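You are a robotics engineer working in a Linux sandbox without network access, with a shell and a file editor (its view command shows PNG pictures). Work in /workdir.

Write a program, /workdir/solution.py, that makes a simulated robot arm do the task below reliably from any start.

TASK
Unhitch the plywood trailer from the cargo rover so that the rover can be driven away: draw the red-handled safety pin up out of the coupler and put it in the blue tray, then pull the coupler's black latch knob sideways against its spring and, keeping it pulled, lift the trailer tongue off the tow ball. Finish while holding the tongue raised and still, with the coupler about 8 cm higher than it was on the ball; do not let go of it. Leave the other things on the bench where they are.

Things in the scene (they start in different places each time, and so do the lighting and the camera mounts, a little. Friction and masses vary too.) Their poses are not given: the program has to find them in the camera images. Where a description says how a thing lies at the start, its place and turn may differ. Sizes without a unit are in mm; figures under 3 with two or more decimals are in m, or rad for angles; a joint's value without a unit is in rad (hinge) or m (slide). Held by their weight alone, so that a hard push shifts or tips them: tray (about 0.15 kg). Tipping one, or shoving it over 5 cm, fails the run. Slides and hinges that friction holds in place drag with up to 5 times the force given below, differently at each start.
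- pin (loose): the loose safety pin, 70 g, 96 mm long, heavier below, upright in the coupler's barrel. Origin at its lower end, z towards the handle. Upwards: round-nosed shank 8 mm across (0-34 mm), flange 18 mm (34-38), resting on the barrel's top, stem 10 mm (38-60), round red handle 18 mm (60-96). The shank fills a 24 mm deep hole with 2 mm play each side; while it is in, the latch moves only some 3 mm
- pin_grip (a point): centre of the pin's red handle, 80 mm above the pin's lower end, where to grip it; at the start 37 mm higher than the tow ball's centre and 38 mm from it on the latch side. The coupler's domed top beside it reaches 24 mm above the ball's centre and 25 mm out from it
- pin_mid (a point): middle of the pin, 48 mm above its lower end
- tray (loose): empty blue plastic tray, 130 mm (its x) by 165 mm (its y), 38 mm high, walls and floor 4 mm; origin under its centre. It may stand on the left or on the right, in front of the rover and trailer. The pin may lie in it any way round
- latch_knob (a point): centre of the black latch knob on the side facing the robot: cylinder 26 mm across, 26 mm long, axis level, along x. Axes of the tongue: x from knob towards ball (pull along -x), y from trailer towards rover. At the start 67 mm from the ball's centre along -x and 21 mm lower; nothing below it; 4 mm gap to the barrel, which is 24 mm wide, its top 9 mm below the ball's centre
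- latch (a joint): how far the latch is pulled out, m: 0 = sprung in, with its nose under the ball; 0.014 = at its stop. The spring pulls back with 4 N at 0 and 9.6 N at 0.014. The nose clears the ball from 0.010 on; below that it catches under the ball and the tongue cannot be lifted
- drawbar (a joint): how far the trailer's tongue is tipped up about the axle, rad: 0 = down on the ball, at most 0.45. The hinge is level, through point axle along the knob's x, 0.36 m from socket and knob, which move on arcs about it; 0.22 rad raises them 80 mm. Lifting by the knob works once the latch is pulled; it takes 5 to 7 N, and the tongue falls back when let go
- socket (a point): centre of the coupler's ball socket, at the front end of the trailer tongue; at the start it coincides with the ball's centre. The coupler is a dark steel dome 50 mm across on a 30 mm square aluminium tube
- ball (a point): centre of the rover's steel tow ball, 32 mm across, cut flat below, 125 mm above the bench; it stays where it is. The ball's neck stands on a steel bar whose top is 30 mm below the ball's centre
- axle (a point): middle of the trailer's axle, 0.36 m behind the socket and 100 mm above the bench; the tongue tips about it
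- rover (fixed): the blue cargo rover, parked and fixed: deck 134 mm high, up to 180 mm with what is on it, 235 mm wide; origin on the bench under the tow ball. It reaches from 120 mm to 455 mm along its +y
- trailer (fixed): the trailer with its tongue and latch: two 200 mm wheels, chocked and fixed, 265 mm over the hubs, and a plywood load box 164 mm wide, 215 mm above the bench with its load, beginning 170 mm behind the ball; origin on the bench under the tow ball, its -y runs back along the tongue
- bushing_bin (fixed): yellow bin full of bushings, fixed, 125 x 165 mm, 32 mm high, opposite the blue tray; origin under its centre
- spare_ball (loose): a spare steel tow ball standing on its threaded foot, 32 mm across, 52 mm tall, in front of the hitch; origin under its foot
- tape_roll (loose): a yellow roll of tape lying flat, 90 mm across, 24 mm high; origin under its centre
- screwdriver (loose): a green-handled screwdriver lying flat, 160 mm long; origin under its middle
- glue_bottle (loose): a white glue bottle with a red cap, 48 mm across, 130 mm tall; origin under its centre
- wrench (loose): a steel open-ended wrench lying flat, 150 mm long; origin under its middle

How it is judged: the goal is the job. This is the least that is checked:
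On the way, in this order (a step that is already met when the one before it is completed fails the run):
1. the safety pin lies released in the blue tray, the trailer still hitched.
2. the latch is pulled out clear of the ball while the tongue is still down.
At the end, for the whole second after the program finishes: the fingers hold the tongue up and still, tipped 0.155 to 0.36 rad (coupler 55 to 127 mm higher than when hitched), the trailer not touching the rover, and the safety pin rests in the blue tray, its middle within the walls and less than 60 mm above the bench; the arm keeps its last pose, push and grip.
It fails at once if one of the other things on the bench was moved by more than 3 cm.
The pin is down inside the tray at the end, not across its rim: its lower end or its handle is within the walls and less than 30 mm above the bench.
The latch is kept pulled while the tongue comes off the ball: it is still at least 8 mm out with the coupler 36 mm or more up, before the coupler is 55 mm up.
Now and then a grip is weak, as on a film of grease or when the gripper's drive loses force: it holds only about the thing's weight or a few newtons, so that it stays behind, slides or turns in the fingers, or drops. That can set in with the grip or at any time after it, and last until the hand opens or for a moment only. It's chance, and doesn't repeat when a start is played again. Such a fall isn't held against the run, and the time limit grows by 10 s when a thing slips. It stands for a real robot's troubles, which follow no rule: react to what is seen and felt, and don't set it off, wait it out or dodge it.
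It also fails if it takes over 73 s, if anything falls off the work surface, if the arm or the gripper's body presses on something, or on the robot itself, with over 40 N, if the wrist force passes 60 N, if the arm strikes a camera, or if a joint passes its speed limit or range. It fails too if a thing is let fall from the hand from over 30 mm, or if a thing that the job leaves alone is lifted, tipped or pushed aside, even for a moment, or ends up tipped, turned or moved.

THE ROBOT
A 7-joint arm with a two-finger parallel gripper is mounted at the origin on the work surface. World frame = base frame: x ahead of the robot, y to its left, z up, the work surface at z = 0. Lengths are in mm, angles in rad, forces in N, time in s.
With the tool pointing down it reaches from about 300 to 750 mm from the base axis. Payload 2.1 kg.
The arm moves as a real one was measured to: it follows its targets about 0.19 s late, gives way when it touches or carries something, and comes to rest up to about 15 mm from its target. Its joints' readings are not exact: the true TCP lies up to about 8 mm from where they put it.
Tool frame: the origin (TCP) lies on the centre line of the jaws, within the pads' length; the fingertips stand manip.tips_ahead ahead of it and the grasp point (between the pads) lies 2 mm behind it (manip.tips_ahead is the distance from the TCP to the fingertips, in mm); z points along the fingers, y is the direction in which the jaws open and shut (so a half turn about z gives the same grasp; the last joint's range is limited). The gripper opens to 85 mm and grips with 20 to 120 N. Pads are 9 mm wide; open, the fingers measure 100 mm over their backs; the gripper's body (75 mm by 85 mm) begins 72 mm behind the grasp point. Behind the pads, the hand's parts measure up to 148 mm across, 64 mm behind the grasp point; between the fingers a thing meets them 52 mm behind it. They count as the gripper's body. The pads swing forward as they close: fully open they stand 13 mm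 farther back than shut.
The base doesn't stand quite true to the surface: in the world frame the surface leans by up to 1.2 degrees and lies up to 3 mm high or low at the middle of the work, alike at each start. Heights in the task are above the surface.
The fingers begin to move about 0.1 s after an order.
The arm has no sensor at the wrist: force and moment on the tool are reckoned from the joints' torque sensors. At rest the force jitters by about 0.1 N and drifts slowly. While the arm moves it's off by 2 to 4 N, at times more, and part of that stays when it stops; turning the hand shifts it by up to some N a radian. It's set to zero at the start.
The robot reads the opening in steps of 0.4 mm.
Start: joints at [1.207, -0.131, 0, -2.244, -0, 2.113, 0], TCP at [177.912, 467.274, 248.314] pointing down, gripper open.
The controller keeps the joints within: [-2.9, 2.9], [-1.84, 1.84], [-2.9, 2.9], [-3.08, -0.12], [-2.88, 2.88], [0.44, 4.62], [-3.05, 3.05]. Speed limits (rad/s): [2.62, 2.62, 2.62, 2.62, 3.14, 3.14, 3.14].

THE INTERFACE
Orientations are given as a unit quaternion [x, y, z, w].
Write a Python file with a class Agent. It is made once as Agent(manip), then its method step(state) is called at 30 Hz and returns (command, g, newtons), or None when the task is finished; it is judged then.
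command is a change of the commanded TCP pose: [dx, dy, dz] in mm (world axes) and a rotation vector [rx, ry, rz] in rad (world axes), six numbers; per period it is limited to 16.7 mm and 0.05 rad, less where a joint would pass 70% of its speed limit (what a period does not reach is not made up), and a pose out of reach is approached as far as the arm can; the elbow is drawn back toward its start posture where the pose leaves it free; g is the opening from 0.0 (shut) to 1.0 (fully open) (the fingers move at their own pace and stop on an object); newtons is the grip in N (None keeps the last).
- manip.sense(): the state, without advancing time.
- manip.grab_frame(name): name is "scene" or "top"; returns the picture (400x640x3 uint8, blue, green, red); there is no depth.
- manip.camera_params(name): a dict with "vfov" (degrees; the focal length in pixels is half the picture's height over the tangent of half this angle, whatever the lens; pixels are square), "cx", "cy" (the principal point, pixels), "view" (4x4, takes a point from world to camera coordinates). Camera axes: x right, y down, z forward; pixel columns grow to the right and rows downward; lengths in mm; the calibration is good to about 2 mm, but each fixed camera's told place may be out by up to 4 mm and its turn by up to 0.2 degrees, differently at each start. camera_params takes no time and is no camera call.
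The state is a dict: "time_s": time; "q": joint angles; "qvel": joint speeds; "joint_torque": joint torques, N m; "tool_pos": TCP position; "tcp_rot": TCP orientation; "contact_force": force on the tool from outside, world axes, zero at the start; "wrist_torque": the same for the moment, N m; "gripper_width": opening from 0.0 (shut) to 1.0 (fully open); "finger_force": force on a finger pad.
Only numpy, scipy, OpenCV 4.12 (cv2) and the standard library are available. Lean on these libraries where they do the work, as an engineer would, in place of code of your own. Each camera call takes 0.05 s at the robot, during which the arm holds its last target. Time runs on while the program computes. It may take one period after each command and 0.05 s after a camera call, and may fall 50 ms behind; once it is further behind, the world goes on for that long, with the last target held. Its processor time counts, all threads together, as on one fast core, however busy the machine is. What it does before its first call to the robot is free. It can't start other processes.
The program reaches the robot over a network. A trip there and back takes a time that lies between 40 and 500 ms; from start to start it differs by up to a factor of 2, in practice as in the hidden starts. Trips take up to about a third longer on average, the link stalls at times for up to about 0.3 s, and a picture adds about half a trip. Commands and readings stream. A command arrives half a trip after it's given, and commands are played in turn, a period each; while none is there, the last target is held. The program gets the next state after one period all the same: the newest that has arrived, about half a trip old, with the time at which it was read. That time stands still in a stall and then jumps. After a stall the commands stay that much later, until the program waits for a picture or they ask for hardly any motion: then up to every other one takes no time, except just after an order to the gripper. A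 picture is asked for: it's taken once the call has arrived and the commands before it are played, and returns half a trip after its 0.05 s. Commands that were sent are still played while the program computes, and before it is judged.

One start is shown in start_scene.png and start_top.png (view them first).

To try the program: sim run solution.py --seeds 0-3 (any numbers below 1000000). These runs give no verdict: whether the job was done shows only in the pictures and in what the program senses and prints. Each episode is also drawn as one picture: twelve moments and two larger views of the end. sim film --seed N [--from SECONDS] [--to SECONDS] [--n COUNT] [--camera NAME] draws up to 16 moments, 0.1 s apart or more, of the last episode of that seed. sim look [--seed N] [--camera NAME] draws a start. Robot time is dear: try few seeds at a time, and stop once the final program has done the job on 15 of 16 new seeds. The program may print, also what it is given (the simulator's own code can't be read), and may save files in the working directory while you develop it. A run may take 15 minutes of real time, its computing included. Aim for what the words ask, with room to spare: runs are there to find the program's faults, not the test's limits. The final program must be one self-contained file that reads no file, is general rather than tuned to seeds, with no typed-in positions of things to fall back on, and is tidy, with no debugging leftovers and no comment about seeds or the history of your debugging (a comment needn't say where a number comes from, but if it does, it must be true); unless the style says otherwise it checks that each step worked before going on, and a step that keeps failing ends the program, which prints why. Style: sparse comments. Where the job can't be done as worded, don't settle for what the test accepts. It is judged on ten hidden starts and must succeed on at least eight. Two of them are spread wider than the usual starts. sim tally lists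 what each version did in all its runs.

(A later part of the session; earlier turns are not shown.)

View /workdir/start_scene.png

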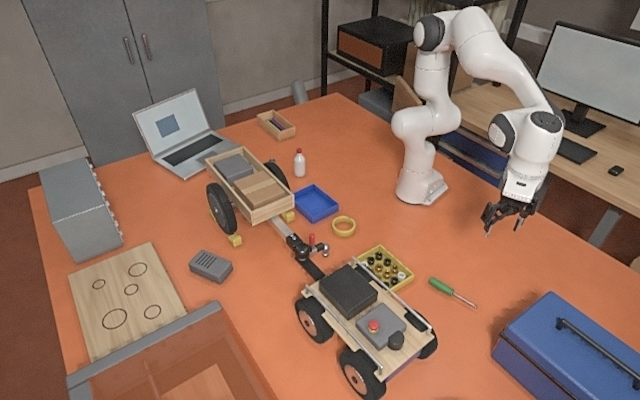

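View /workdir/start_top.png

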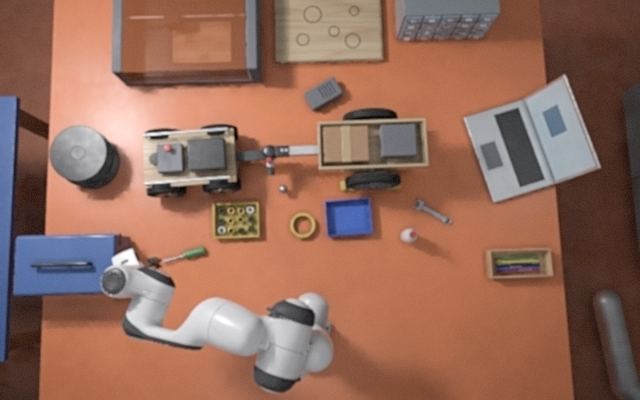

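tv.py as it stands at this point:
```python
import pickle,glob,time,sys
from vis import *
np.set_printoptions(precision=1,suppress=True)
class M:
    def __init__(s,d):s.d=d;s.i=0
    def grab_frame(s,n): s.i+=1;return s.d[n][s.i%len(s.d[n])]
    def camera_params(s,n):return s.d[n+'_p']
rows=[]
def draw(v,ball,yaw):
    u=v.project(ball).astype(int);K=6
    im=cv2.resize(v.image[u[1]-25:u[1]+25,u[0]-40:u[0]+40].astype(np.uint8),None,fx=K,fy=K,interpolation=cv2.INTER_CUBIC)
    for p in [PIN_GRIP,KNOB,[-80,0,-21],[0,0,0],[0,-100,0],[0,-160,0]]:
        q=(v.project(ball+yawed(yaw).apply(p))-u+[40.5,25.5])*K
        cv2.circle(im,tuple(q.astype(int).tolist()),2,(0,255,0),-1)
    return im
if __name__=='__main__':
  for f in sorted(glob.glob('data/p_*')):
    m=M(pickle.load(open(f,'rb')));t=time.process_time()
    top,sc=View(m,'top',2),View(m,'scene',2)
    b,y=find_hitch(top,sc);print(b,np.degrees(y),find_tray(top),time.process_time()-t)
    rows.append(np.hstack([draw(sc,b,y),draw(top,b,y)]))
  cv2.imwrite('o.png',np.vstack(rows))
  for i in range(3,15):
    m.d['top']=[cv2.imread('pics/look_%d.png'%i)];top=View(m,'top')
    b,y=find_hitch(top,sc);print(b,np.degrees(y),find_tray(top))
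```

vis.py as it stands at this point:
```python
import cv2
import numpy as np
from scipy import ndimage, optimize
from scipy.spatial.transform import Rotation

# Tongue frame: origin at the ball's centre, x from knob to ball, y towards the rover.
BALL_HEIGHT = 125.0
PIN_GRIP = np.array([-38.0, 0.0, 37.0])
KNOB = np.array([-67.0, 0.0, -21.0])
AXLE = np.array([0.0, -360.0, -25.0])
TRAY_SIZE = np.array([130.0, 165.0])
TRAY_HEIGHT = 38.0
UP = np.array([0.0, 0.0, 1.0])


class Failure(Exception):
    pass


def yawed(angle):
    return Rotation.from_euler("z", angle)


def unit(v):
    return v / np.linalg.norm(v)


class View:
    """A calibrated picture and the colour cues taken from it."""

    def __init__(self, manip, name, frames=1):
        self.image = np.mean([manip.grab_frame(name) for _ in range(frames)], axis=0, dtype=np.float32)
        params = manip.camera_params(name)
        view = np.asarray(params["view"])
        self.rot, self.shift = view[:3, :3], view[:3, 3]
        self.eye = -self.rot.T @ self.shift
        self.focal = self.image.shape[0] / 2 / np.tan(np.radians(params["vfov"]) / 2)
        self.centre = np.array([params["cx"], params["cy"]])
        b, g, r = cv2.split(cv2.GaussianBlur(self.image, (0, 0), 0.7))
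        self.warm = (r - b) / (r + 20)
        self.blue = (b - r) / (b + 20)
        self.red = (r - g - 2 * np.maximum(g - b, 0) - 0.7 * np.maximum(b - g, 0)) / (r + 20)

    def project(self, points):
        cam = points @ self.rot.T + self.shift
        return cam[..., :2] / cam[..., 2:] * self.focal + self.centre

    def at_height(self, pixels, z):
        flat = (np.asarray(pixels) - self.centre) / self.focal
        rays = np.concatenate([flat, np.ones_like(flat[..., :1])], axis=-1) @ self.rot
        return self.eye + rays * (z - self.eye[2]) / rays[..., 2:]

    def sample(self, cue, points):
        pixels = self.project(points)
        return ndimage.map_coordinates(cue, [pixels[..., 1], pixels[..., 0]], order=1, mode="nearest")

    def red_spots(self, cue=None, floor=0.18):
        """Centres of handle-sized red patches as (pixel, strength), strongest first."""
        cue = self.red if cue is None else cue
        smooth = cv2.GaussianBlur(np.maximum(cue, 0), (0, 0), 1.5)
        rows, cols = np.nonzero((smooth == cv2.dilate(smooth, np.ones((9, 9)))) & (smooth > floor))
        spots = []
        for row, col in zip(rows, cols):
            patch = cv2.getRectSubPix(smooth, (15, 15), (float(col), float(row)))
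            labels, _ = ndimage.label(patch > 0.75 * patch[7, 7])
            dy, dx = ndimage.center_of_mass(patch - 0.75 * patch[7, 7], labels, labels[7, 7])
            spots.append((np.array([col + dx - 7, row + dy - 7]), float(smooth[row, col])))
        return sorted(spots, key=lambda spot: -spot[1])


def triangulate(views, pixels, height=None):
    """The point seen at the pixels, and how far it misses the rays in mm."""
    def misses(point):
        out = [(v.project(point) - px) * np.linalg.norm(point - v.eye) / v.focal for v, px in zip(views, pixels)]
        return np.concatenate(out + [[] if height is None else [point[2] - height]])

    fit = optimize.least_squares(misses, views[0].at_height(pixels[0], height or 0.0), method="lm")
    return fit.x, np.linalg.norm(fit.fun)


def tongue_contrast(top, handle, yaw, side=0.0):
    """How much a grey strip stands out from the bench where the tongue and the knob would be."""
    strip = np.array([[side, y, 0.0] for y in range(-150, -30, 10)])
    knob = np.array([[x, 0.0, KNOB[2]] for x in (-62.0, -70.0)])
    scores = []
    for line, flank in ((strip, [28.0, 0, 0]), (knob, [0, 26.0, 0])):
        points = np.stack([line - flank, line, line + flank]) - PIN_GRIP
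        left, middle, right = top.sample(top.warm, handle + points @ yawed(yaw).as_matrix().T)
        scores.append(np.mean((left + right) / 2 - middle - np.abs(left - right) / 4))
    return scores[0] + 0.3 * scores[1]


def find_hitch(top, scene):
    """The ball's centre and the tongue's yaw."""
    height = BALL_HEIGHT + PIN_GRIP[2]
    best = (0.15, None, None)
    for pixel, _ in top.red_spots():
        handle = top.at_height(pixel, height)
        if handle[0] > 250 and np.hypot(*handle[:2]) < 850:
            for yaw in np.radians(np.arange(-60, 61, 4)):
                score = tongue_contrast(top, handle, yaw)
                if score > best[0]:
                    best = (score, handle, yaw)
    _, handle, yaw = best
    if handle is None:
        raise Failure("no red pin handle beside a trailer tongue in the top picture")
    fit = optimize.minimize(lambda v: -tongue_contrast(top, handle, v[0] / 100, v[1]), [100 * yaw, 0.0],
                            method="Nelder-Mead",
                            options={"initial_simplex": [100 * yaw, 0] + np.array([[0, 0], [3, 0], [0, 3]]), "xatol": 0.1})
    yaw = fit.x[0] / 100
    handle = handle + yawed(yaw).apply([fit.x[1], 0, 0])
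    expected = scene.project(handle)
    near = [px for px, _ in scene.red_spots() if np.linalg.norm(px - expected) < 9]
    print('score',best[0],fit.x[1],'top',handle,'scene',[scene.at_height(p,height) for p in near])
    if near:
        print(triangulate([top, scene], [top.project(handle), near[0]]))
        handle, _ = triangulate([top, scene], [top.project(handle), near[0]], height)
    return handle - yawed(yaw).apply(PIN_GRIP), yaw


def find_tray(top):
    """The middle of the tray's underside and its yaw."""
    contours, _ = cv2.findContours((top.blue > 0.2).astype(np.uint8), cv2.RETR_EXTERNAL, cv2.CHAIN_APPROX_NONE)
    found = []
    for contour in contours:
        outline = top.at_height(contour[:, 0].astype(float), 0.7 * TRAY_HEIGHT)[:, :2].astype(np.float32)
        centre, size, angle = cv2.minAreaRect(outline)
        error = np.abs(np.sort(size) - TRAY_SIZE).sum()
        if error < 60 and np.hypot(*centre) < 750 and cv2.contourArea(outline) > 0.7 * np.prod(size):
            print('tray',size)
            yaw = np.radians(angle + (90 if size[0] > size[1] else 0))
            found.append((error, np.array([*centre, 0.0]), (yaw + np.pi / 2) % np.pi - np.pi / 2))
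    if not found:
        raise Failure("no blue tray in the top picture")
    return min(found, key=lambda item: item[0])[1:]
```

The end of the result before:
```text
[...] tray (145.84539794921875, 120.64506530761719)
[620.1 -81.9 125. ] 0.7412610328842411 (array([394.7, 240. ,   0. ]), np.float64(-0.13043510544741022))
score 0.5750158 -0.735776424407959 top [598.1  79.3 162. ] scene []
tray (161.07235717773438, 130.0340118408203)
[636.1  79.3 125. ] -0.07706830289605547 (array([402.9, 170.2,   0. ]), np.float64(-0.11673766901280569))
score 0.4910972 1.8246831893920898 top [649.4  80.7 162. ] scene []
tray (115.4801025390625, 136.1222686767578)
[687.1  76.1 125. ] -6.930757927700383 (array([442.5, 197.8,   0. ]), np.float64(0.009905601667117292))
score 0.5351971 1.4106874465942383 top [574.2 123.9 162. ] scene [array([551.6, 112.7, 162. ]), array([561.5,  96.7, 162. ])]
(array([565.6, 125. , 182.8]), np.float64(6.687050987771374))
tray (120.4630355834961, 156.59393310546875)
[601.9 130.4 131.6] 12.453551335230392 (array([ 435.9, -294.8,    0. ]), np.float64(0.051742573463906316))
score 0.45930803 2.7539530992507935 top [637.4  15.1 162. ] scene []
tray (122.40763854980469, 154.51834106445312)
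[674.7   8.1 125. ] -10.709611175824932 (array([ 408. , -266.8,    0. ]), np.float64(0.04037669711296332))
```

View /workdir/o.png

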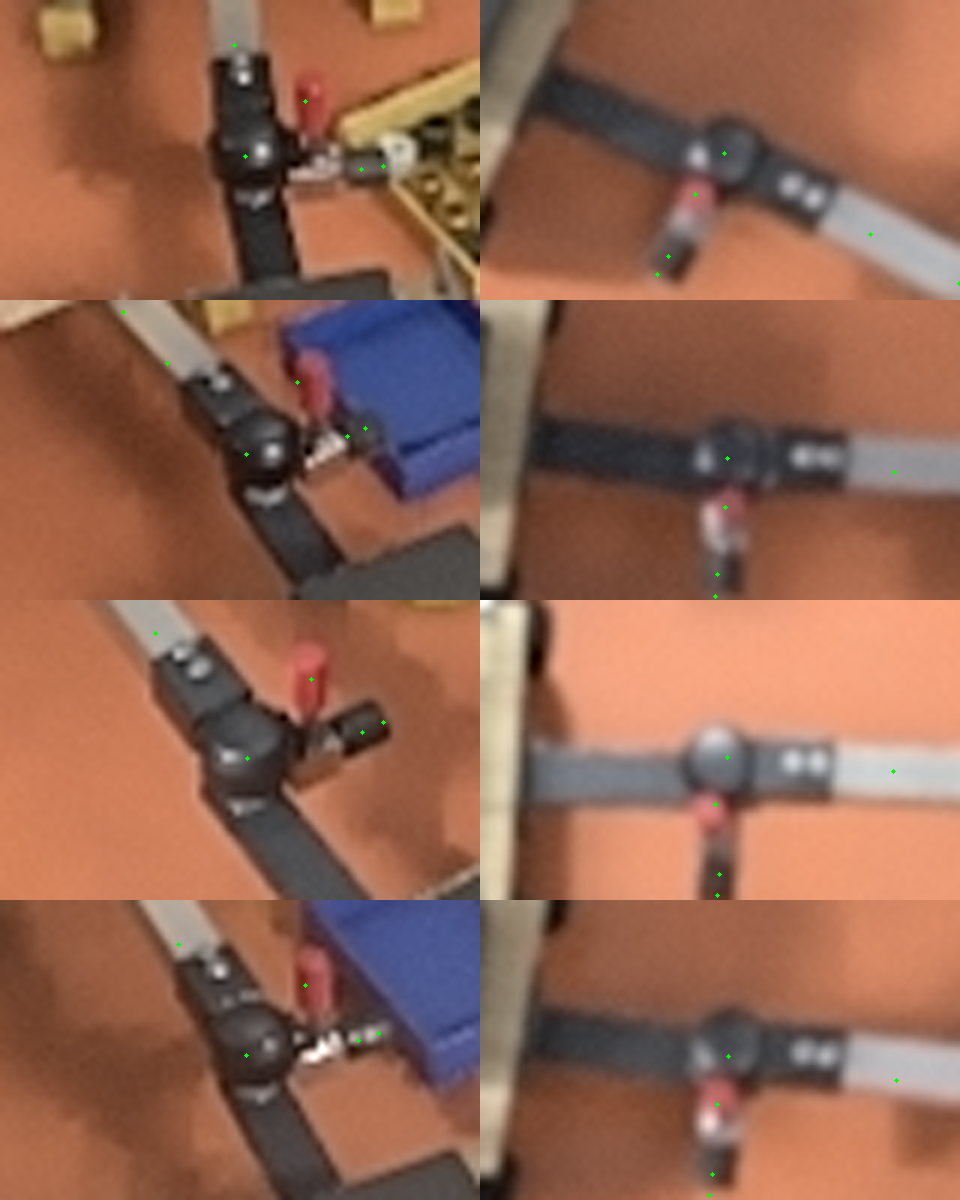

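```bash
cd /workdir; python3 - <<'E'
s=open('vis.py').read()
a=s.index('def find_hitch');b=s.index('def find_tray')
new='''def cylinder(start, end, radius):
    axis = unit(np.subtract(end, start))
    u = unit(np.cross(axis, [0.3, 0.9, 0.1]))
    turn = np.linspace(0, 2 * np.pi, 20, endpoint=False)[:, None]
    ring = radius * (np.cos(turn) * u + np.sin(turn) * np.cross(axis, u))
    return np.vstack([start + ring, end + ring])


def hitch_outline(view, ball, yaw):
    """Points on the visible outlines of the hitch's parts in the tongue frame, with image normals and weights."""
    tube = np.array([[x, y, z] for x in (-15, 15) for y in (-170, 0) for z in (TZ-15, TZ+15)], float)
    dome = np.vstack([cylinder(UP * (25 * np.sin(a) - 1), UP * -9, 25 * np.cos(a)) for a in np.linspace(0, 1.4, 6)])
    handle = cylinder(PIN_GRIP - 20 * UP, PIN_GRIP + 16 * UP, 9)
    knob = cylinder(KNOB - [13, 0, 0], KNOB + [13, 0, 0], 13)
    parts = [(tube, 0.5, lambda p: -150 < p[1] < -75), (dome, 1.0, lambda p: p[0] > -5 and p[1] > -15 and p[2] > -5),
             (handle, 1.5, lambda p: p[2] > PIN_GRIP[2] - 12), (knob, 1.0, lambda p: p[0] < KNOB[0] + 8)]
    points, normals, weights = [], [], []
    for corners, weight, clear in parts:
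        pixels = view.project(ball + yawed(yaw).apply(corners))
        hull = cv2.convexHull(pixels.astype(np.float32), returnPoints=False)[:, 0]
        for i, j in zip(hull, np.roll(hull, 1)):
            edge = pixels[j] - pixels[i]
            count = int(np.ceil(np.linalg.norm(edge)))
            for share in (np.arange(count) + 0.5) / count:
                point = corners[i] + share * (corners[j] - corners[i])
                if clear(point):
                    points.append(point)
                    normals.append(unit(edge)[::-1] * [1, -1])
                    weights.append(weight * np.linalg.norm(edge) / count)
    return np.array(points), np.array(normals), np.array(weights)


class EdgeFit:
    """Scores poses of the hitch by the picture's edge strength along its outline."""

    def __init__(self, view, ball, yaw):
        self.view, self.ball = view, ball
        self.points, self.normals, self.weights = hitch_outline(view, ball, yaw)
        level = np.sqrt(cv2.GaussianBlur(view.image, (0, 0), 0.6))
        self.slopes = [cv2.Sobel(level, -1, dx, 1 - dx, scale=1 / 8) for dx in (1, 0)]

    def scores(self, shifts, yaw):
        pixels = self.view.project(self.ball + shifts[:, None] + yawed(yaw).apply(self.points)).astype(np.float32)
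        across = sum(cv2.remap(slope, pixels, None, cv2.INTER_CUBIC) * normal[:, None]
                     for slope, normal in zip(self.slopes, self.normals.T))
        return np.sqrt(np.linalg.norm(across, axis=-1) + 0.2) @ self.weights

    def best(self, yaw, around, reach, step):
        ticks = np.arange(-reach, reach + step / 2, step)
        shifts = around + np.array([[x, y, 0.0] for x in ticks for y in ticks])
        scores = self.scores(shifts, yaw)
        return scores.max(), shifts[scores.argmax()]


def find_hitch(top, scene):
    """The ball's centre and the tongue's yaw."""
    height = BALL_HEIGHT + PIN_GRIP[2]
    best = (0.2, None, None)
    for pixel, _ in top.red_spots(floor=0.12):
        handle = top.at_height(pixel, height)
        if handle[0] > 250 and np.hypot(*handle[:2]) < 850:
            for yaw in np.radians(np.arange(-60, 61, 3)):
                score = tongue_contrast(top, handle, yaw, 2.0)
                if score > best[0]:
                    best = (score, handle, yaw)
    _, handle, yaw = best
    if handle is None:
        raise Failure("no red pin handle beside a trailer tongue in the top picture")
    ball = handle - yawed(yaw).apply(PIN_GRIP)
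    fits = [EdgeFit(view, ball, yaw) for view in (top, scene)]
    shifts = [np.zeros(3), np.zeros(3)]
    for turn, reaches, step in ((8.0, (8, 22), 2.0), (2.0, (3, 3), 0.5)):
        trials = [(angle, [fit.best(angle, shift, reach, step) for fit, shift, reach in zip(fits, shifts, reaches)])
                  for angle in yaw + np.radians(np.linspace(-turn, turn, 9))]
        print([np.degrees(max(trials,key=lambda t:t[1][k][0])[0]).round(1) for k in (0,1)])
        yaw, found = max(trials, key=lambda trial: sum(score for score, _ in trial[1]))
        shifts = [shift for _, shift in found]
    pixels = [fit.view.project(ball + shift) for fit, shift in zip(fits, shifts)]
    global DBG; DBG=[(f,ball+s,yaw) for f,s in zip(fits,shifts)]
    print(shifts, triangulate([top, scene], pixels),found[0][0],found[1][0])
    return triangulate([top, scene], pixels, BALL_HEIGHT)[0], yaw

TZ=0
'''
open('vis.py','w').write(s[:a]+new+s[b:])
E
cat > tv.py <<'E'
import pickle,glob,time,sys
import vis
from vis import *
np.set_printoptions(precision=1,suppress=True)
class M:
    def __init__(s,d):s.d=d;s.i=0
    def grab_frame(s,n): s.i+=1;return s.d[n][s.i%len(s.d[n])]
    def camera_params(s,n):return s.d[n+'_p']
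rows=[]
def draw(f,ball,yaw):
    v=f.view;u=v.project(ball+yawed(yaw).apply([0,-50,0])).astype(int);K=9
    im=cv2.resize(v.image[u[1]-25:u[1]+25,u[0]-40:u[0]+40].astype(np.uint8),None,fx=K,fy=K,interpolation=cv2.INTER_CUBIC)
    for p in f.points:
        q=(v.project(ball+yawed(yaw).apply(p))-u+[40.5,25.5])*K
        cv2.circle(im,tuple(q.astype(int).tolist()),1,(0,255,0),-1)
    return im
if __name__=='__main__':
  for f in sorted(glob.glob('data/p_*')):
    m=M(pickle.load(open(f,'rb')));t=time.process_time()
    top,sc=View(m,'top',2),View(m,'scene',2)
    b,y=find_hitch(top,sc);print(b,np.degrees(y),time.process_time()-t)
    rows.append(np.hstack([draw(*d) for d in vis.DBG]))
  cv2.imwrite('o.png',np.vstack(rows))
E
python3 tv.py
```

View /workdir/o.png

```text
[np.float64(-27.0), np.float64(-27.0)]
[np.float64(-27.5), np.float64(-28.0)]
[array([-0.5, -1.5,  0. ]), array([-2.5,  2.5,  0. ])] (array([ 589.6, -105.4,  123.7]), np.float64(2.8244667352776336)) 89.92954611449304 89.01816329242067
[ 589.7 -105.2  124.6] -28.0 0.572216397
[np.float64(-1.0), np.float64(-3.0)]
[np.float64(-1.5), np.float64(-0.5)]
[array([-3. ,  4.5,  0. ]), array([14.5,  0.5,  0. ])] (array([582.2, -97.3, 117.2]), np.float64(11.340516136548972)) 78.17510448125826 79.03572012684202
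[582.4 -95.6 122.6] -0.5000000000000002 0.7127468540000002
[np.float64(-2.0), np.float64(-6.0)]
[np.float64(-2.0), np.float64(-5.0)]
[array([-2.5,  3. ,  0. ]), array([ 3.5, -1.5,  0. ])] (array([619.5, 142.8, 124.2]), np.float64(5.288727433654851)) 88.36557857202213 94.98194072286691
[619.6 142.9 124.8] -5.000000000000001 0.5295337290000002
[np.float64(-7.0), np.float64(-9.0)]
[np.float64(-7.0), np.float64(-9.0)]
[array([0.5, 1. , 0. ]), array([-10.5,   6. ,   0. ])] (array([616.5,   1. , 128.4]), np.float64(8.199926145420251)) 89.63397858469256 90.66309399290049
[616.5   0.3 126. ] -8.5 0.5126507839999999
```

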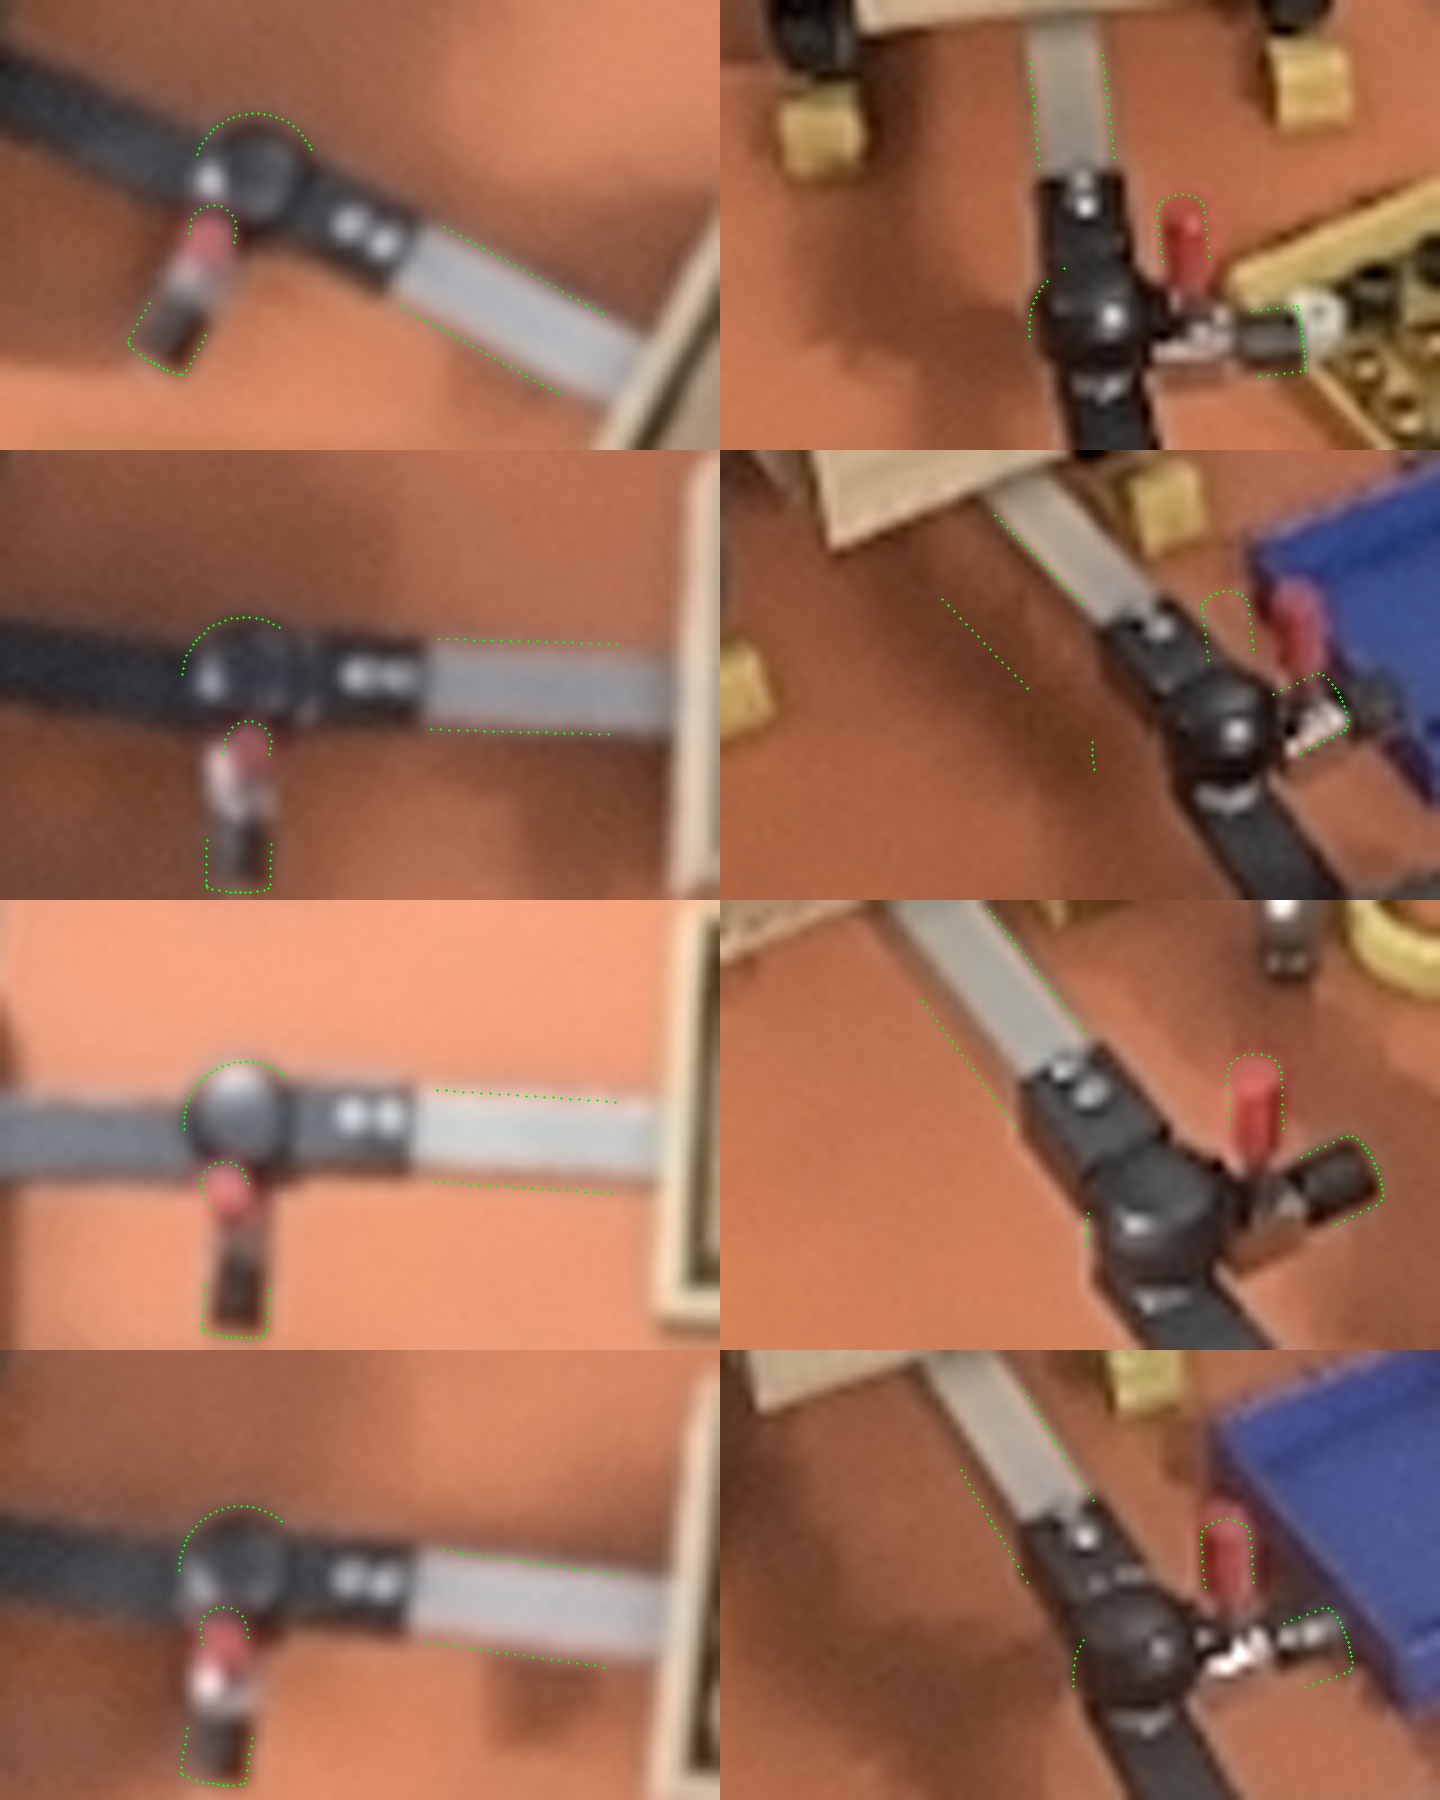

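```bash
cd /workdir; python3 - <<'E'
s=open('vis.py').read()
s=s.replace('''        return np.sqrt(np.linalg.norm(across, axis=-1) + 0.2) @ self.weights
''','''        handle = self.ball + shifts[:, None] + yawed(yaw).apply(PIN_GRIP + np.outer([-10, 0, 10], UP))
        redness = self.view.sample(self.view.red, handle).clip(0, 0.3).mean(axis=1)
        return np.sqrt(np.linalg.norm(across, axis=-1) + 0.2) @ self.weights + 100 * redness
''')
a=s.index('    fits = [EdgeFit');b=s.index('def find_tray')
s=s[:a]+'''    from_above, shift = EdgeFit(top, ball, yaw), np.zeros(3)
    for turn, reach, step in ((0.12, 8, 2.0), (0.03, 2, 0.5)):
        _, shift, yaw = max(((*from_above.best(angle, shift, reach, step), angle)
                             for angle in yaw + np.linspace(-turn, turn, 9)), key=lambda trial: trial[0])
    ball = ball + shift
    from_side, shift = EdgeFit(scene, ball, yaw), np.zeros(3)
    for reach, step in ((26, 2.0), (2, 0.5)):
        _, shift = from_side.best(yaw, shift, reach, step)
    global DBG; DBG=[(from_above,ball,yaw),(from_side,ball+shift,yaw)]; print('shift',shift)
    return triangulate([top, scene], [top.project(ball), scene.project(ball + shift)], BALL_HEIGHT)[0], yaw

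TZ=0
'''+s[b:]
open('vis.py','w').write(s)
E
python3 tv.py
cat > exp_tail.py <<'E'

import pickle,time
def hand(yaw,tilt=0.0):
    return yawed(yaw)*Rotation.from_euler('y',-tilt)*Rotation.from_euler('x',np.pi)
class Agent:
    def __init__(s,m):
        s.m=m; s.st=m.sense(); s.p=s.st['tool_pos'].copy(); s.r=Rotation.from_quat(s.st['tcp_rot']); s.g=1.0; s.n=40; s.log=[]; s.tag=''; s.pics=[]
        s.gen=s.run()
    def step(s,st):
        s.st=st
        s.log.append(dict(st,p=s.p.copy(),r=s.r.as_quat(),tag=s.tag))
        try: return next(s.gen)
        except StopIteration:
            pickle.dump((s.log,s.pics,s.info),open('data/e_%d.pkl'%(time.time()*1000),'wb')); return None
    def send(s,p,r):
        c=np.r_[p-s.p,(r*s.r.inv()).as_rotvec()]; s.p,s.r=p,r
        yield c,s.g,s.n
    def move(s,p,r,T):
        p0,r0=s.p,s.r; w=(r*r0.inv()).as_rotvec(); n=int(T*30)
        for i in range(1,n+1):
            u=i/n;u=u*u*(3-2*u)
            yield from s.send(p0+u*(p-p0),Rotation.from_rotvec(u*w)*r0)
    def wait(s,T):
        for i in range(int(T*30)): yield from s.send(s.p,s.r)
    def snap(s): s.pics.append({c:(s.m.grab_frame(c),s.m.camera_params(c)) for c in('scene','top')})
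    def run(s):
        top,sc=View(s.m,'top',2),View(s.m,'scene',2)
        ball,yaw=find_hitch(top,sc);Y=yawed(yaw);s.info=(ball,yaw);print(ball,yaw)
        W=lambda *v: ball+Y.apply(v)
        s.g=0
        s.tag='go';yield from s.move(W(-110,0,140),hand(yaw),2.5);yield from s.wait(1)
        s.tag='down';yield from s.move(W(-115,0,-12),hand(yaw),1.5);yield from s.wait(1)
        s.snap()
        s.tag='touch';f0=s.st['contact_force']
        for i in range(150):
            yield from s.send(s.p+Y.apply([0.5,0,0]),s.r)
            if Y.inv().apply(s.st['contact_force']-f0)[0]<-12:break
        s.tag='hold';yield from s.wait(1); s.snap()
        s.tag='back';yield from s.move(s.p-Y.apply([25,0,0]),s.r,1);yield from s.wait(.5)
        s.tag='up';yield from s.move(W(-110,0,90),hand(yaw,0.7),1.5);s.g=.7;yield from s.wait(1)
        s.snap()
E
cat vis.py exp_tail.py > exp.py; sim run exp.py --seeds 1-2
cat > pl.py <<'E'
import pickle,glob,sys,numpy as np
from scipy.spatial.transform import Rotation as R
np.set_printoptions(precision=1,suppress=True,linewidth=200,floatmode='fixed')
log,pics,(ball,yaw)=pickle.load(open(sorted(glob.glob('data/e_*'))[int(sys.argv[1])],'rb'))
Y=R.from_euler('z',-yaw)
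for l in log[::int(sys.argv[2])]:
    print('%5.2f %6s'%(l['time_s'],l['tag']),Y.apply(l['p']-ball),Y.apply(l['tool_pos']-ball),'e',Y.apply(l['tool_pos']-l['p']),'F',Y.apply(l['contact_force']),'r',np.degrees(Y.apply((R.from_quat(l['tcp_rot'])*R.from_quat(l['r']).inv()).as_rotvec())),'%.1f'%(l['gripper_width']*85))
E
python3 pl.py -1 4
```

```text
shift [-1.5  4.   0. ]
[ 589.4 -104.7  124.5] -27.429718346348118 0.4813342359999999
shift [-10.    6.5   0. ]
[569.5 -89.8 125.6] -1.2811266146075306 0.514052334
shift [ 5.5 -3.5  0. ]
[619.8 145.3 124.6] -2.1325348828669437 0.3855871500000001
shift [-12.    0.5   0. ]
[614.8  -0.  127.1] -7.281126614607531 0.3303902660000002
seed 1: ran (19.3 s, 0.2 s of it while the program computed)
  peaks (forces smoothed over 0.04 s; joint_speed as a share of its limit): {'wrist_N': 14.49, 'joint_speed': 0.53}
  printed:
    shift [ 5.5 -4.   0. ]
    [619.6728942  145.21558374 124.74510937] -0.03721975511965978
seed 2: ran (18.76 s, 0.28 s of it while the program computed)
  peaks (forces smoothed over 0.04 s; joint_speed as a share of its limit): {'wrist_N': 15.39, 'joint_speed': 0.28}
  printed:
    shift [-9.5  7.   0. ]
    [569.2834755  -89.64104694 125.44979897] -0.02235987755982989
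seed 1 drawn, picture: /workdir/pics/film_6_1.png
seed 2 drawn, picture: /workdir/pics/film_6_2.png
2 run
 0.00        [-453.1  305.7  124.5] [-453.1  305.7  124.5] e [0.0 0.0 0.0] F [0.0 0.0 0.0] r [0.0 0.0 0.0] 84.9
 1.36     go [-450.3  303.2  124.6] [-453.1  305.7  124.5] e [-2.8  2.5 -0.1] F [-0.1  0.1 -0.0] r [ 0.0 -0.0  0.6] 84.9
 1.46     go [-442.2  296.0  125.0] [-453.1  305.7  124.5] e [-10.9   9.7  -0.5] F [-0.0  0.2  0.1] r [ 0.0 -0.0  2.3] 84.9
 1.62     go [-429.5  284.8  125.5] [-452.1  305.4  124.5] e [-22.5  20.6  -1.0] F [-0.4  0.4 -0.1] r [0.0 0.0 4.8] 64.1
 1.76     go [-412.9  269.9  126.3] [-446.7  303.5  124.5] e [-33.8  33.6  -1.8] F [-1.3  0.3 -0.0] r [0.0 0.0 7.5] 44.1
 1.89     go [-392.9  252.1  127.2] [-435.7  298.5  124.4] e [-42.8  46.4  -2.8] F [-1.1  0.8  0.2] r [0.1 0.1 9.9] 24.5
 2.02     go [-370.2  231.8  128.2] [-420.0  287.9  124.3] e [-49.8  56.0  -4.0] F [-0.3  1.4  0.2] r [ 0.1  0.3 11.7] 4.5
 2.16     go [-345.3  209.7  129.3] [-400.9  272.7  124.8] e [-55.6  63.0  -4.5] F [-1.9  0.7 -1.1] r [ 0.2  0.5 13.2] 0.0
 2.28     go [-319.0  186.3  130.5] [-380.2  255.3  126.0] e [-61.2  69.0  -4.6] F [-1.8  1.0 -0.2] r [ 0.4  0.5 14.6] 0.0
 2.42     go [-291.8  162.0  131.8] [-354.1  232.5  127.5] e [-62.3  70.5  -4.3] F [-2.0  0.6  0.1] r [ 0.6  0.4 15.1] 0.0
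 2.56     go [-264.4  137.6  133.0] [-327.8  209.1  128.9] e [-63.4  71.5  -4.1] F [-2.1  0.5 -0.2] r [ 0.7  0.3 15.5] 0.0
 2.68     go [-237.4  113.5  134.2] [-302.4  186.0  130.2] e [-65.0  72.5  -4.0] F [-2.8 -0.5 -0.5] r [ 0.9  0.1 16.0] 0.0
 2.83     go [-211.4   90.3  135.4] [-273.8  158.5  131.1] e [-62.5  68.2  -4.3] F [-2.9  0.0 -0.0] r [ 0.9 -0.0 15.4] 0.0
 2.96     go [-187.0   68.6  136.5] [-249.4  131.3  130.9] e [-62.3  62.7  -5.6] F [-4.2 -0.6  0.0] r [ 1.0 -0.0 14.8] 0.0
 3.08     go [-164.9   48.9  137.5] [-228.9  108.5  132.8] e [-64.0  59.5  -4.7] F [-4.8 -0.3  0.1] r [ 1.3 -0.2 14.6] 0.0
 3.22     go [-145.7   31.8  138.4] [-204.0   83.1  136.5] e [-58.4  51.3  -1.9] F [-4.4 -0.2  0.2] r [ 1.6 -0.6 13.0] 0.0
 3.35     go [-130.0   17.8  139.1] [-181.3   61.1  138.8] e [-51.4  43.3  -0.3] F [-6.0 -0.4 -0.4] r [ 1.5 -0.9 11.4] 0.0
 3.49     go [-118.4    7.5  139.6] [-159.0   40.1  139.8] e [-40.6  32.6   0.2] F [-4.9 -0.0 -1.2] r [ 1.1 -1.1  9.3] 0.0
 3.62     go [-111.6    1.4  139.9] [-141.7   24.1  140.1] e [-30.1  22.6   0.2] F [-5.1 -0.1 -0.9] r [ 0.7 -1.3  7.3] 0.0
 3.76     go [-110.0   -0.0  140.0] [-125.9    9.5  140.2] e [-15.9   9.5   0.2] F [-6.2  1.2 -1.8] r [ 0.2 -1.4  4.5] 0.0
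 3.89     go [-110.0   -0.0  140.0] [-115.3    0.3  140.2] e [-5.3  0.3  0.2] F [-6.6  0.6  0.4] r [-0.1 -1.4  2.5] 0.0
 4.02     go [-110.0   -0.0  140.0] [-109.5   -4.4  139.9] e [ 0.5 -4.4 -0.1] F [-6.9  0.5  0.1] r [-0.2 -1.3  1.5] 0.0
 4.14     go [-110.0   -0.0  140.0] [-107.6   -5.2  139.5] e [ 2.4 -5.2 -0.5] F [-7.0  1.1 -0.6] r [-0.3 -1.2  1.1] 0.0
 4.28     go [-110.0   -0.0  140.0] [-107.7   -3.9  139.5] e [ 2.3 -3.9 -0.5] F [-7.2  0.9 -0.6] r [-0.3 -1.2  1.1] 0.0
 4.42     go [-110.0   -0.0  140.0] [-108.0   -3.1  139.6] e [ 2.0 -3.1 -0.4] F [-7.4  0.6 -0.8] r [-0.3 -1.2  1.1] 0.0
 4.56     go [-110.0   -0.0  140.0] [-108.0   -3.3  139.7] e [ 2.0 -3.3 -0.3] F [-7.4  0.8 -1.0] r [-0.3 -1.2  1.0] 0.0
 4.68     go [-110.0   -0.0  140.0] [-107.9   -3.5  139.8] e [ 2.1 -3.5 -0.2] F [-7.4  0.8 -0.9] r [-0.3 -1.2  1.0] 0.0
 4.83   down [-110.1   -0.0  138.1] [-107.9   -3.6  139.9] e [ 2.1 -3.6  1.8] F [-7.3  0.9 -0.8] r [-0.3 -1.2  0.9] 0.0
 4.96   down [-110.3   -0.0  130.1] [-107.9   -3.5  140.0] e [ 2.4 -3.5  9.9] F [-7.5  0.7 -0.7] r [-0.3 -1.3  0.9] 0.0
 5.09   down [-110.8    0.0  117.2] [-108.0   -3.5  139.7] e [ 2.8 -3.5 22.5] F [-7.5  0.6 -0.2] r [-0.4 -1.2  0.9] 0.0
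 5.19   down [-111.3    0.0  100.6] [-108.2   -3.5  138.4] e [ 3.1 -3.5 37.8] F [-7.2  0.8  0.6] r [-0.4 -1.1  0.9] 0.0
 5.36   down [-111.9    0.0   81.6] [-109.7   -4.0  130.7] e [ 2.2 -4.0 49.1] F [-6.5  0.6  1.2] r [-0.7 -0.3  0.8] 0.0
 5.49   down [-112.6   -0.0   61.5] [-110.3   -3.9  117.8] e [ 2.2 -3.9 56.3] F [-6.4  0.2  1.3] r [-0.9  0.1  0.7] 0.0
 5.60   down [-113.2   -0.0   41.5] [-110.5   -3.6  103.3] e [ 2.8 -3.6 61.8] F [-7.6  0.8  0.9] r [-0.9  0.1  0.6] 0.0
 5.73   down [-113.8    0.0   23.0] [-111.0   -3.4   82.9] e [ 2.8 -3.4 59.9] F [-6.6  0.6  1.5] r [-1.0  0.2  0.5] 0.0
 5.89   down [-114.4    0.0    7.2] [-112.1   -3.3   58.1] e [ 2.3 -3.3 51.0] F [-6.7  0.6  0.3] r [-1.0  0.2  0.4] 0.0
 6.02   down [-114.8    0.0   -4.6] [-113.0   -3.3   39.6] e [ 1.8 -3.3 44.2] F [-6.8  0.5 -0.0] r [-1.0  0.3  0.3] 0.0
 6.15   down [-115.0    0.0  -11.1] [-113.8   -3.3   21.7] e [ 1.1 -3.3 32.9] F [-6.9  0.6  0.1] r [-1.0  0.3  0.2] 0.0
 6.28   down [-115.0    0.0  -12.0] [-114.6   -3.3    6.9] e [ 0.4 -3.3 18.9] F [-7.7  0.8 -0.5] r [-1.1  0.4  0.1] 0.0
 6.42   down [-115.0    0.0  -12.0] [-115.0   -3.4   -4.2] e [ 0.0 -3.4  7.8] F [-7.1  1.0  0.2] r [-1.1  0.5  0.0] 0.0
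 6.56   down [-115.0    0.0  -12.0] [-115.0   -3.5   -9.2] e [-0.0 -3.5  2.8] F [-5.7  0.8 -0.0] r [-1.2  0.6  0.0] 0.0
 6.69   down [-115.0    0.0  -12.0] [-115.0   -3.4   -9.7] e [ 0.0 -3.4  2.3] F [-5.8  0.8  0.7] r [-1.1  0.6 -0.0] 0.0
 6.79   down [-115.0    0.0  -12.0] [-114.9   -3.4   -9.7] e [ 0.1 -3.4  2.3] F [-5.7  0.7  0.5] r [-1.1  0.6 -0.0] 0.0
 6.95   down [-115.0    0.0  -12.0] [-114.9   -3.2   -9.8] e [ 0.1 -3.2  2.2] F [-5.7  0.9  0.5] r [-1.1  0.6 -0.0] 0.0
 7.09   down [-115.0    0.0  -12.0] [-115.0   -3.2   -9.8] e [ 0.0 -3.2  2.2] F [-5.6  0.6  0.5] r [-1.0  0.6 -0.0] 0.0
 7.22   down [-115.0    0.0  -12.0] [-115.0   -3.0   -9.8] e [-0.0 -3.0  2.2] F [-5.6  0.5  0.5] r [-1.0  0.6 -0.0] 0.0
 7.91  touch [-113.0   -0.0  -12.0] [-115.1   -2.8   -9.9] e [-2.1 -2.8  2.1] F [-5.8  0.4  0.6] r [-0.9  0.7 -0.0] 0.0
 8.05  touch [-111.0   -0.0  -12.0] [-115.0   -2.8   -9.9] e [-4.0 -2.8  2.1] F [-5.9  0.5  0.7] r [-0.9  0.7 -0.0] 0.0
 8.15  touch [-109.0   -0.0  -12.0] [-114.9   -2.9   -9.9] e [-5.9 -2.9  2.1] F [-5.9  0.6  0.9] r [-0.9  0.6 -0.1] 0.0
 8.30  touch [-107.0   -0.0  -12.0] [-114.6   -3.3   -9.8] e [-7.6 -3.3  2.2] F [-6.1  0.4  0.9] r [-0.9  0.6 -0.1] 0.0
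 8.43  touch [-105.0   -0.0  -12.0] [-114.1   -3.7   -9.7] e [-9.1 -3.7  2.3] F [-6.3  0.7  0.3] r [-0.8  0.6 -0.2] 0.0
 8.57  touch [-103.0   -0.0  -12.0] [-112.9   -3.9   -8.9] e [-9.9 -3.9  3.1] F [-6.7  0.4  0.5] r [-0.8  0.5 -0.3] 0.0
 8.72  touch [-101.0   -0.0  -12.0] [-110.9   -3.8   -8.3] e [-9.9 -3.8  3.7] F [-7.1  0.5  0.4] r [-0.7  0.4 -0.3] 0.0
 8.82  touch [-99.0  -0.0 -12.0] [-109.3   -3.7   -8.2] e [-10.3  -3.7   3.8] F [-7.3  0.5  0.6] r [-0.7  0.3 -0.4] 0.0
 8.98  touch [-97.0  -0.0 -12.0] [-106.8   -3.5   -8.4] e [-9.8 -3.5  3.6] F [-7.5  0.8  0.3] r [-0.6  0.2 -0.4] 0.0
 9.10  touch [-95.0  -0.0 -12.0] [-104.8   -3.4   -8.5] e [-9.8 -3.4  3.5] F [-7.1  0.1  0.2] r [-0.6  0.2 -0.5] 0.0
 9.23  touch [-93.0  -0.0 -12.0] [-102.6   -3.3   -8.7] e [-9.6 -3.3  3.3] F [-6.9  0.3  0.7] r [-0.6  0.1 -0.5] 0.0
 9.38  touch [-91.0  -0.0 -12.0] [-100.0   -3.2   -8.8] e [-9.0 -3.2  3.2] F [-7.4  0.4  0.4] r [-0.6  0.0 -0.5] 0.0
 9.52  touch [-89.0  -0.0 -12.0] [-97.7  -3.0  -8.8] e [-8.7 -3.0  3.2] F [-6.9  0.4  0.5] r [-0.5 -0.1 -0.5] 0.0
 9.62  touch [-87.0  -0.0 -12.0] [-95.9  -3.0  -8.9] e [-8.9 -3.0  3.1] F [-6.9  0.5  0.9] r [-0.5 -0.1 -0.6] 0.0
 9.78  touch [-85.0  -0.0 -12.0] [-93.2  -2.8  -9.0] e [-8.2 -2.8  3.0] F [-7.4  0.4  0.9] r [-0.5 -0.2 -0.6] 0.0
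 9.92  touch [-83.0  -0.0 -12.0] [-90.9  -2.7  -9.1] e [-7.9 -2.7  2.9] F [-7.9  0.4  0.4] r [-0.4 -0.3 -0.6] 0.0
10.04  touch [-81.0  -0.0 -12.0] [-88.8  -2.6  -9.2] e [-7.8 -2.6  2.8] F [-7.5 -0.1  0.3] r [-0.4 -0.4 -0.6] 0.0
10.18  touch [-79.0  -0.0 -12.0] [-86.4  -2.5  -9.3] e [-7.4 -2.5  2.7] F [-6.7  0.1  0.6] r [-0.4 -0.5 -0.6] 0.0
10.30  touch [-77.0  -0.0 -12.0] [-84.4  -2.4  -9.3] e [-7.4 -2.4  2.7] F [-7.6 -0.1  0.6] r [-0.3 -0.5 -0.6] 0.0
10.45  touch [-75.0  -0.0 -12.0] [-84.2  -2.4  -9.4] e [-9.2 -2.4  2.6] F [-9.7 -0.3  1.9] r [-0.3 -0.5 -0.6] 0.0
10.56  touch [-73.0  -0.0 -12.0] [-84.2  -2.4  -9.4] e [-11.2  -2.4   2.6] F [-10.2  -0.3   2.0] r [-0.3 -0.4 -0.6] 0.0
10.72  touch [-71.0  -0.0 -12.0] [-84.1  -2.4  -9.4] e [-13.1  -2.4   2.6] F [-11.1  -0.5   2.3] r [-0.4 -0.2 -0.6] 0.0
10.85  touch [-69.0  -0.0 -12.0] [-84.1  -2.4  -9.4] e [-15.1  -2.4   2.6] F [-11.7  -0.4   2.7] r [-0.4 -0.0 -0.6] 0.0
10.97  touch [-67.0  -0.0 -12.0] [-84.0  -2.4  -9.3] e [-17.0  -2.4   2.7] F [-12.4  -0.4   3.0] r [-0.5  0.2 -0.6] 0.0
11.11  touch [-65.0  -0.0 -12.0] [-84.0  -2.5  -9.3] e [-19.0  -2.5   2.7] F [-13.1  -0.2   3.2] r [-0.5  0.4 -0.6] 0.0
11.25  touch [-63.0  -0.0 -12.0] [-83.9  -2.5  -9.3] e [-20.9  -2.5   2.7] F [-14.1  -0.6   3.5] r [-0.6  0.6 -0.6] 0.0
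11.38  touch [-61.0  -0.0 -12.0] [-83.9  -2.5  -9.2] e [-22.9  -2.5   2.8] F [-14.6  -0.5   3.9] r [-0.6  0.8 -0.6] 0.0
11.52  touch [-59.0  -0.0 -12.0] [-83.8  -2.5  -9.2] e [-24.8  -2.5   2.8] F [-15.4  -0.8   4.3] r [-0.7  1.1 -0.6] 0.0
11.62  touch [-57.0  -0.0 -12.0] [-83.8  -2.5  -9.2] e [-26.8  -2.5   2.8] F [-16.1  -0.7   4.2] r [-0.7  1.2 -0.6] 0.0
11.76  touch [-55.0  -0.0 -12.0] [-83.7  -2.5  -9.1] e [-28.7  -2.5   2.9] F [-17.0  -0.7   4.4] r [-0.8  1.5 -0.6] 0.0
11.92   hold [-54.0  -0.0 -12.0] [-83.6  -2.5  -9.1] e [-29.6  -2.5   2.9] F [-18.2  -1.0   4.7] r [-0.9  1.7 -0.6] 0.0
12.04   hold [-54.0  -0.0 -12.0] [-83.6  -2.5  -9.1] e [-29.6  -2.5   2.9] F [-18.6  -1.3   5.1] r [-0.9  1.9 -0.5] 0.0
12.16   hold [-54.0  -0.0 -12.0] [-83.6  -2.5  -9.1] e [-29.6  -2.5   2.9] F [-19.1  -1.2   5.5] r [-0.9  2.1 -0.5] 0.0
12.31   hold [-54.0  -0.0 -12.0] [-83.5  -2.6  -9.1] e [-29.5  -2.6   2.9] F [-19.3  -1.2   5.7] r [-1.0  2.2 -0.6] 0.0
12.45   hold [-54.0  -0.0 -12.0] [-83.5  -2.6  -9.0] e [-29.5  -2.6   3.0] F [-19.2  -1.4   5.8] r [-1.0  2.2 -0.6] 0.0
12.58   hold [-54.0  -0.0 -12.0] [-83.5  -2.6  -9.1] e [-29.5  -2.6   2.9] F [-19.3  -1.2   5.6] r [-0.9  2.2 -0.6] 0.0
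12.71   hold [-54.0  -0.0 -12.0] [-83.5  -2.6  -9.0] e [-29.5  -2.6   3.0] F [-19.3  -1.3   5.9] r [-0.9  2.2 -0.6] 0.0
12.84   hold [-54.0  -0.0 -12.0] [-83.6  -2.6  -9.1] e [-29.6  -2.6   2.9] F [-19.3  -1.2   5.8] r [-0.9  2.2 -0.6] 0.0
13.53   back [-55.2  -0.0 -12.0] [-83.6  -2.6  -9.0] e [-28.3  -2.6   3.0] F [-19.4  -1.3   6.0] r [-0.9  2.3 -0.6] 0.0
13.67   back [-58.4  -0.0 -12.0] [-83.6  -2.6  -9.1] e [-25.2  -2.6   2.9] F [-19.2  -1.4   5.9] r [-0.9  2.3 -0.6] 0.0
13.78   back [-62.8  -0.0 -12.0] [-83.6  -2.5  -9.0] e [-20.8  -2.5   3.0] F [-19.2  -1.5   5.8] r [-0.9  2.3 -0.6] 0.0
13.93   back [-67.7  -0.0 -12.0] [-83.6  -2.5  -9.0] e [-15.8  -2.5   3.0] F [-18.9  -1.8   5.8] r [-0.9  2.3 -0.6] 0.0
14.06   back [-72.5  -0.0 -12.0] [-83.7  -2.4  -9.1] e [-11.2  -2.4   2.9] F [-18.0  -2.1   6.1] r [-0.9  2.3 -0.6] 0.0
14.19   back [-76.4  -0.0 -12.0] [-83.8  -2.4  -9.2] e [-7.4 -2.4  2.8] F [-16.7  -2.4   7.5] r [-0.9  2.3 -0.6] 0.0
14.32   back [-78.7  -0.0 -12.0] [-84.1  -2.5  -9.2] e [-5.4 -2.5  2.8] F [-13.3  -1.9   5.6] r [-0.9  2.3 -0.6] 0.0
14.46   back [-79.0  -0.0 -12.0] [-84.2  -2.5  -9.2] e [-5.2 -2.5  2.8] F [-11.7  -1.8   4.5] r [-0.9  2.3 -0.6] 0.0
14.59   back [-79.0  -0.0 -12.0] [-84.3  -2.5  -9.2] e [-5.3 -2.5  2.8] F [-10.8  -1.6   4.4] r [-0.8  2.1 -0.6] 0.0
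14.72   back [-79.0  -0.0 -12.0] [-84.3  -2.5  -9.3] e [-5.3 -2.5  2.7] F [-10.6  -1.6   4.3] r [-0.8  2.0 -0.6] 0.0
14.85   back [-79.0  -0.0 -12.0] [-84.3  -2.4  -9.3] e [-5.3 -2.4  2.7] F [-10.7  -1.6   4.4] r [-0.8  2.0 -0.6] 0.0
15.00     up [-79.4  -0.0 -10.7] [-84.3  -2.4  -9.3] e [-4.9 -2.4  1.4] F [-10.6  -1.6   4.2] r [-0.8  2.5 -0.6] 0.0
15.13     up [-81.0  -0.0  -5.4] [-84.3  -2.5  -9.3] e [-3.3 -2.5 -3.9] F [-10.6  -1.6   4.4] r [-0.8  4.6 -0.6] 0.0
15.27     up [-83.7  -0.0   3.3] [-84.2  -2.4  -9.2] e [ -0.6  -2.4 -12.5] F [-11.3  -1.8   3.8] r [-0.7  7.8 -0.6] 0.0
15.40     up [-87.0  -0.0  14.4] [-84.1  -2.3  -9.2] e [  3.0  -2.3 -23.6] F [-11.3  -1.5   1.2] r [-0.4 11.2 -0.5] 0.0
15.53     up [-90.9  -0.0  27.2] [-84.0  -2.3  -9.0] e [  7.0  -2.3 -36.2] F [-10.5  -0.7  -3.5] r [-0.3 14.0 -0.1] 0.0
15.67     up [-95.0  -0.0  40.7] [-83.8  -2.0  -7.1] e [ 11.2  -2.0 -47.8] F [-10.3  -0.6  -5.0] r [-0.4 15.4  0.1] 0.0
15.79     up [-99.1  -0.0  54.1] [-83.1  -0.4   2.2] e [ 16.0  -0.4 -51.9] F [-9.5  0.2 -3.7] r [-0.5 16.2  0.2] 0.0
15.93     up [-102.9   -0.0   66.5] [-82.1   1.0  18.2] e [ 20.8   1.0 -48.3] F [-8.0  1.0 -1.7] r [-0.7 15.9  0.2] 0.0
16.06     up [-106.1   -0.0   77.1] [-81.2   3.3  37.9] e [ 24.9   3.3 -39.2] F [-7.8 -0.5 -1.1] r [-0.7 14.1  0.3] 0.0
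16.19     up [-108.5   -0.0   85.0] [-85.2   3.6  54.0] e [ 23.3   3.6 -31.0] F [-8.4  0.2 -1.9] r [-0.8 11.8  0.3] 0.0
16.32     up [-109.8   -0.0   89.4] [-91.3   3.2  66.5] e [ 18.6   3.2 -22.9] F [-7.9  0.9 -2.6] r [-0.8  8.8  0.3] 0.0
16.46     up [-110.0   -0.0   90.0] [-97.1   2.7  76.2] e [ 12.9   2.7 -13.8] F [-8.3  0.3 -2.8] r [-0.7  5.1  0.3] 0.0
16.59     up [-110.0   -0.0   90.0] [-101.2    1.6   83.3] e [ 8.8  1.6 -6.7] F [-8.8  0.6 -2.8] r [-0.7  2.3  0.1] 0.0
16.73     up [-110.0   -0.0   90.0] [-103.2    0.3   87.3] e [ 6.8  0.3 -2.7] F [-9.5  0.5 -2.5] r [-0.8  0.9 -0.1] 4.9
16.86     up [-110.0   -0.0   90.0] [-103.5   -0.5   88.6] e [ 6.5 -0.5 -1.4] F [-9.0  0.7 -2.7] r [-0.9  0.5 -0.2] 24.5
17.00     up [-110.0   -0.0   90.0] [-103.5   -0.9   88.5] e [ 6.5 -0.9 -1.5] F [-9.1  0.5 -2.7] r [-0.9  0.4 -0.2] 45.6
17.13     up [-110.0   -0.0   90.0] [-103.5   -1.0   88.5] e [ 6.5 -1.0 -1.5] F [-9.2  0.5 -2.7] r [-0.9  0.4 -0.2] 59.6
17.27     up [-110.0   -0.0   90.0] [-103.5   -1.0   88.5] e [ 6.5 -1.0 -1.5] F [-9.0  0.5 -2.7] r [-0.9  0.4 -0.2] 59.6
17.39     up [-110.0   -0.0   90.0] [-103.5   -1.0   88.5] e [ 6.5 -1.0 -1.5] F [-9.0  0.5 -2.7] r [-0.9  0.4 -0.2] 59.6
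```

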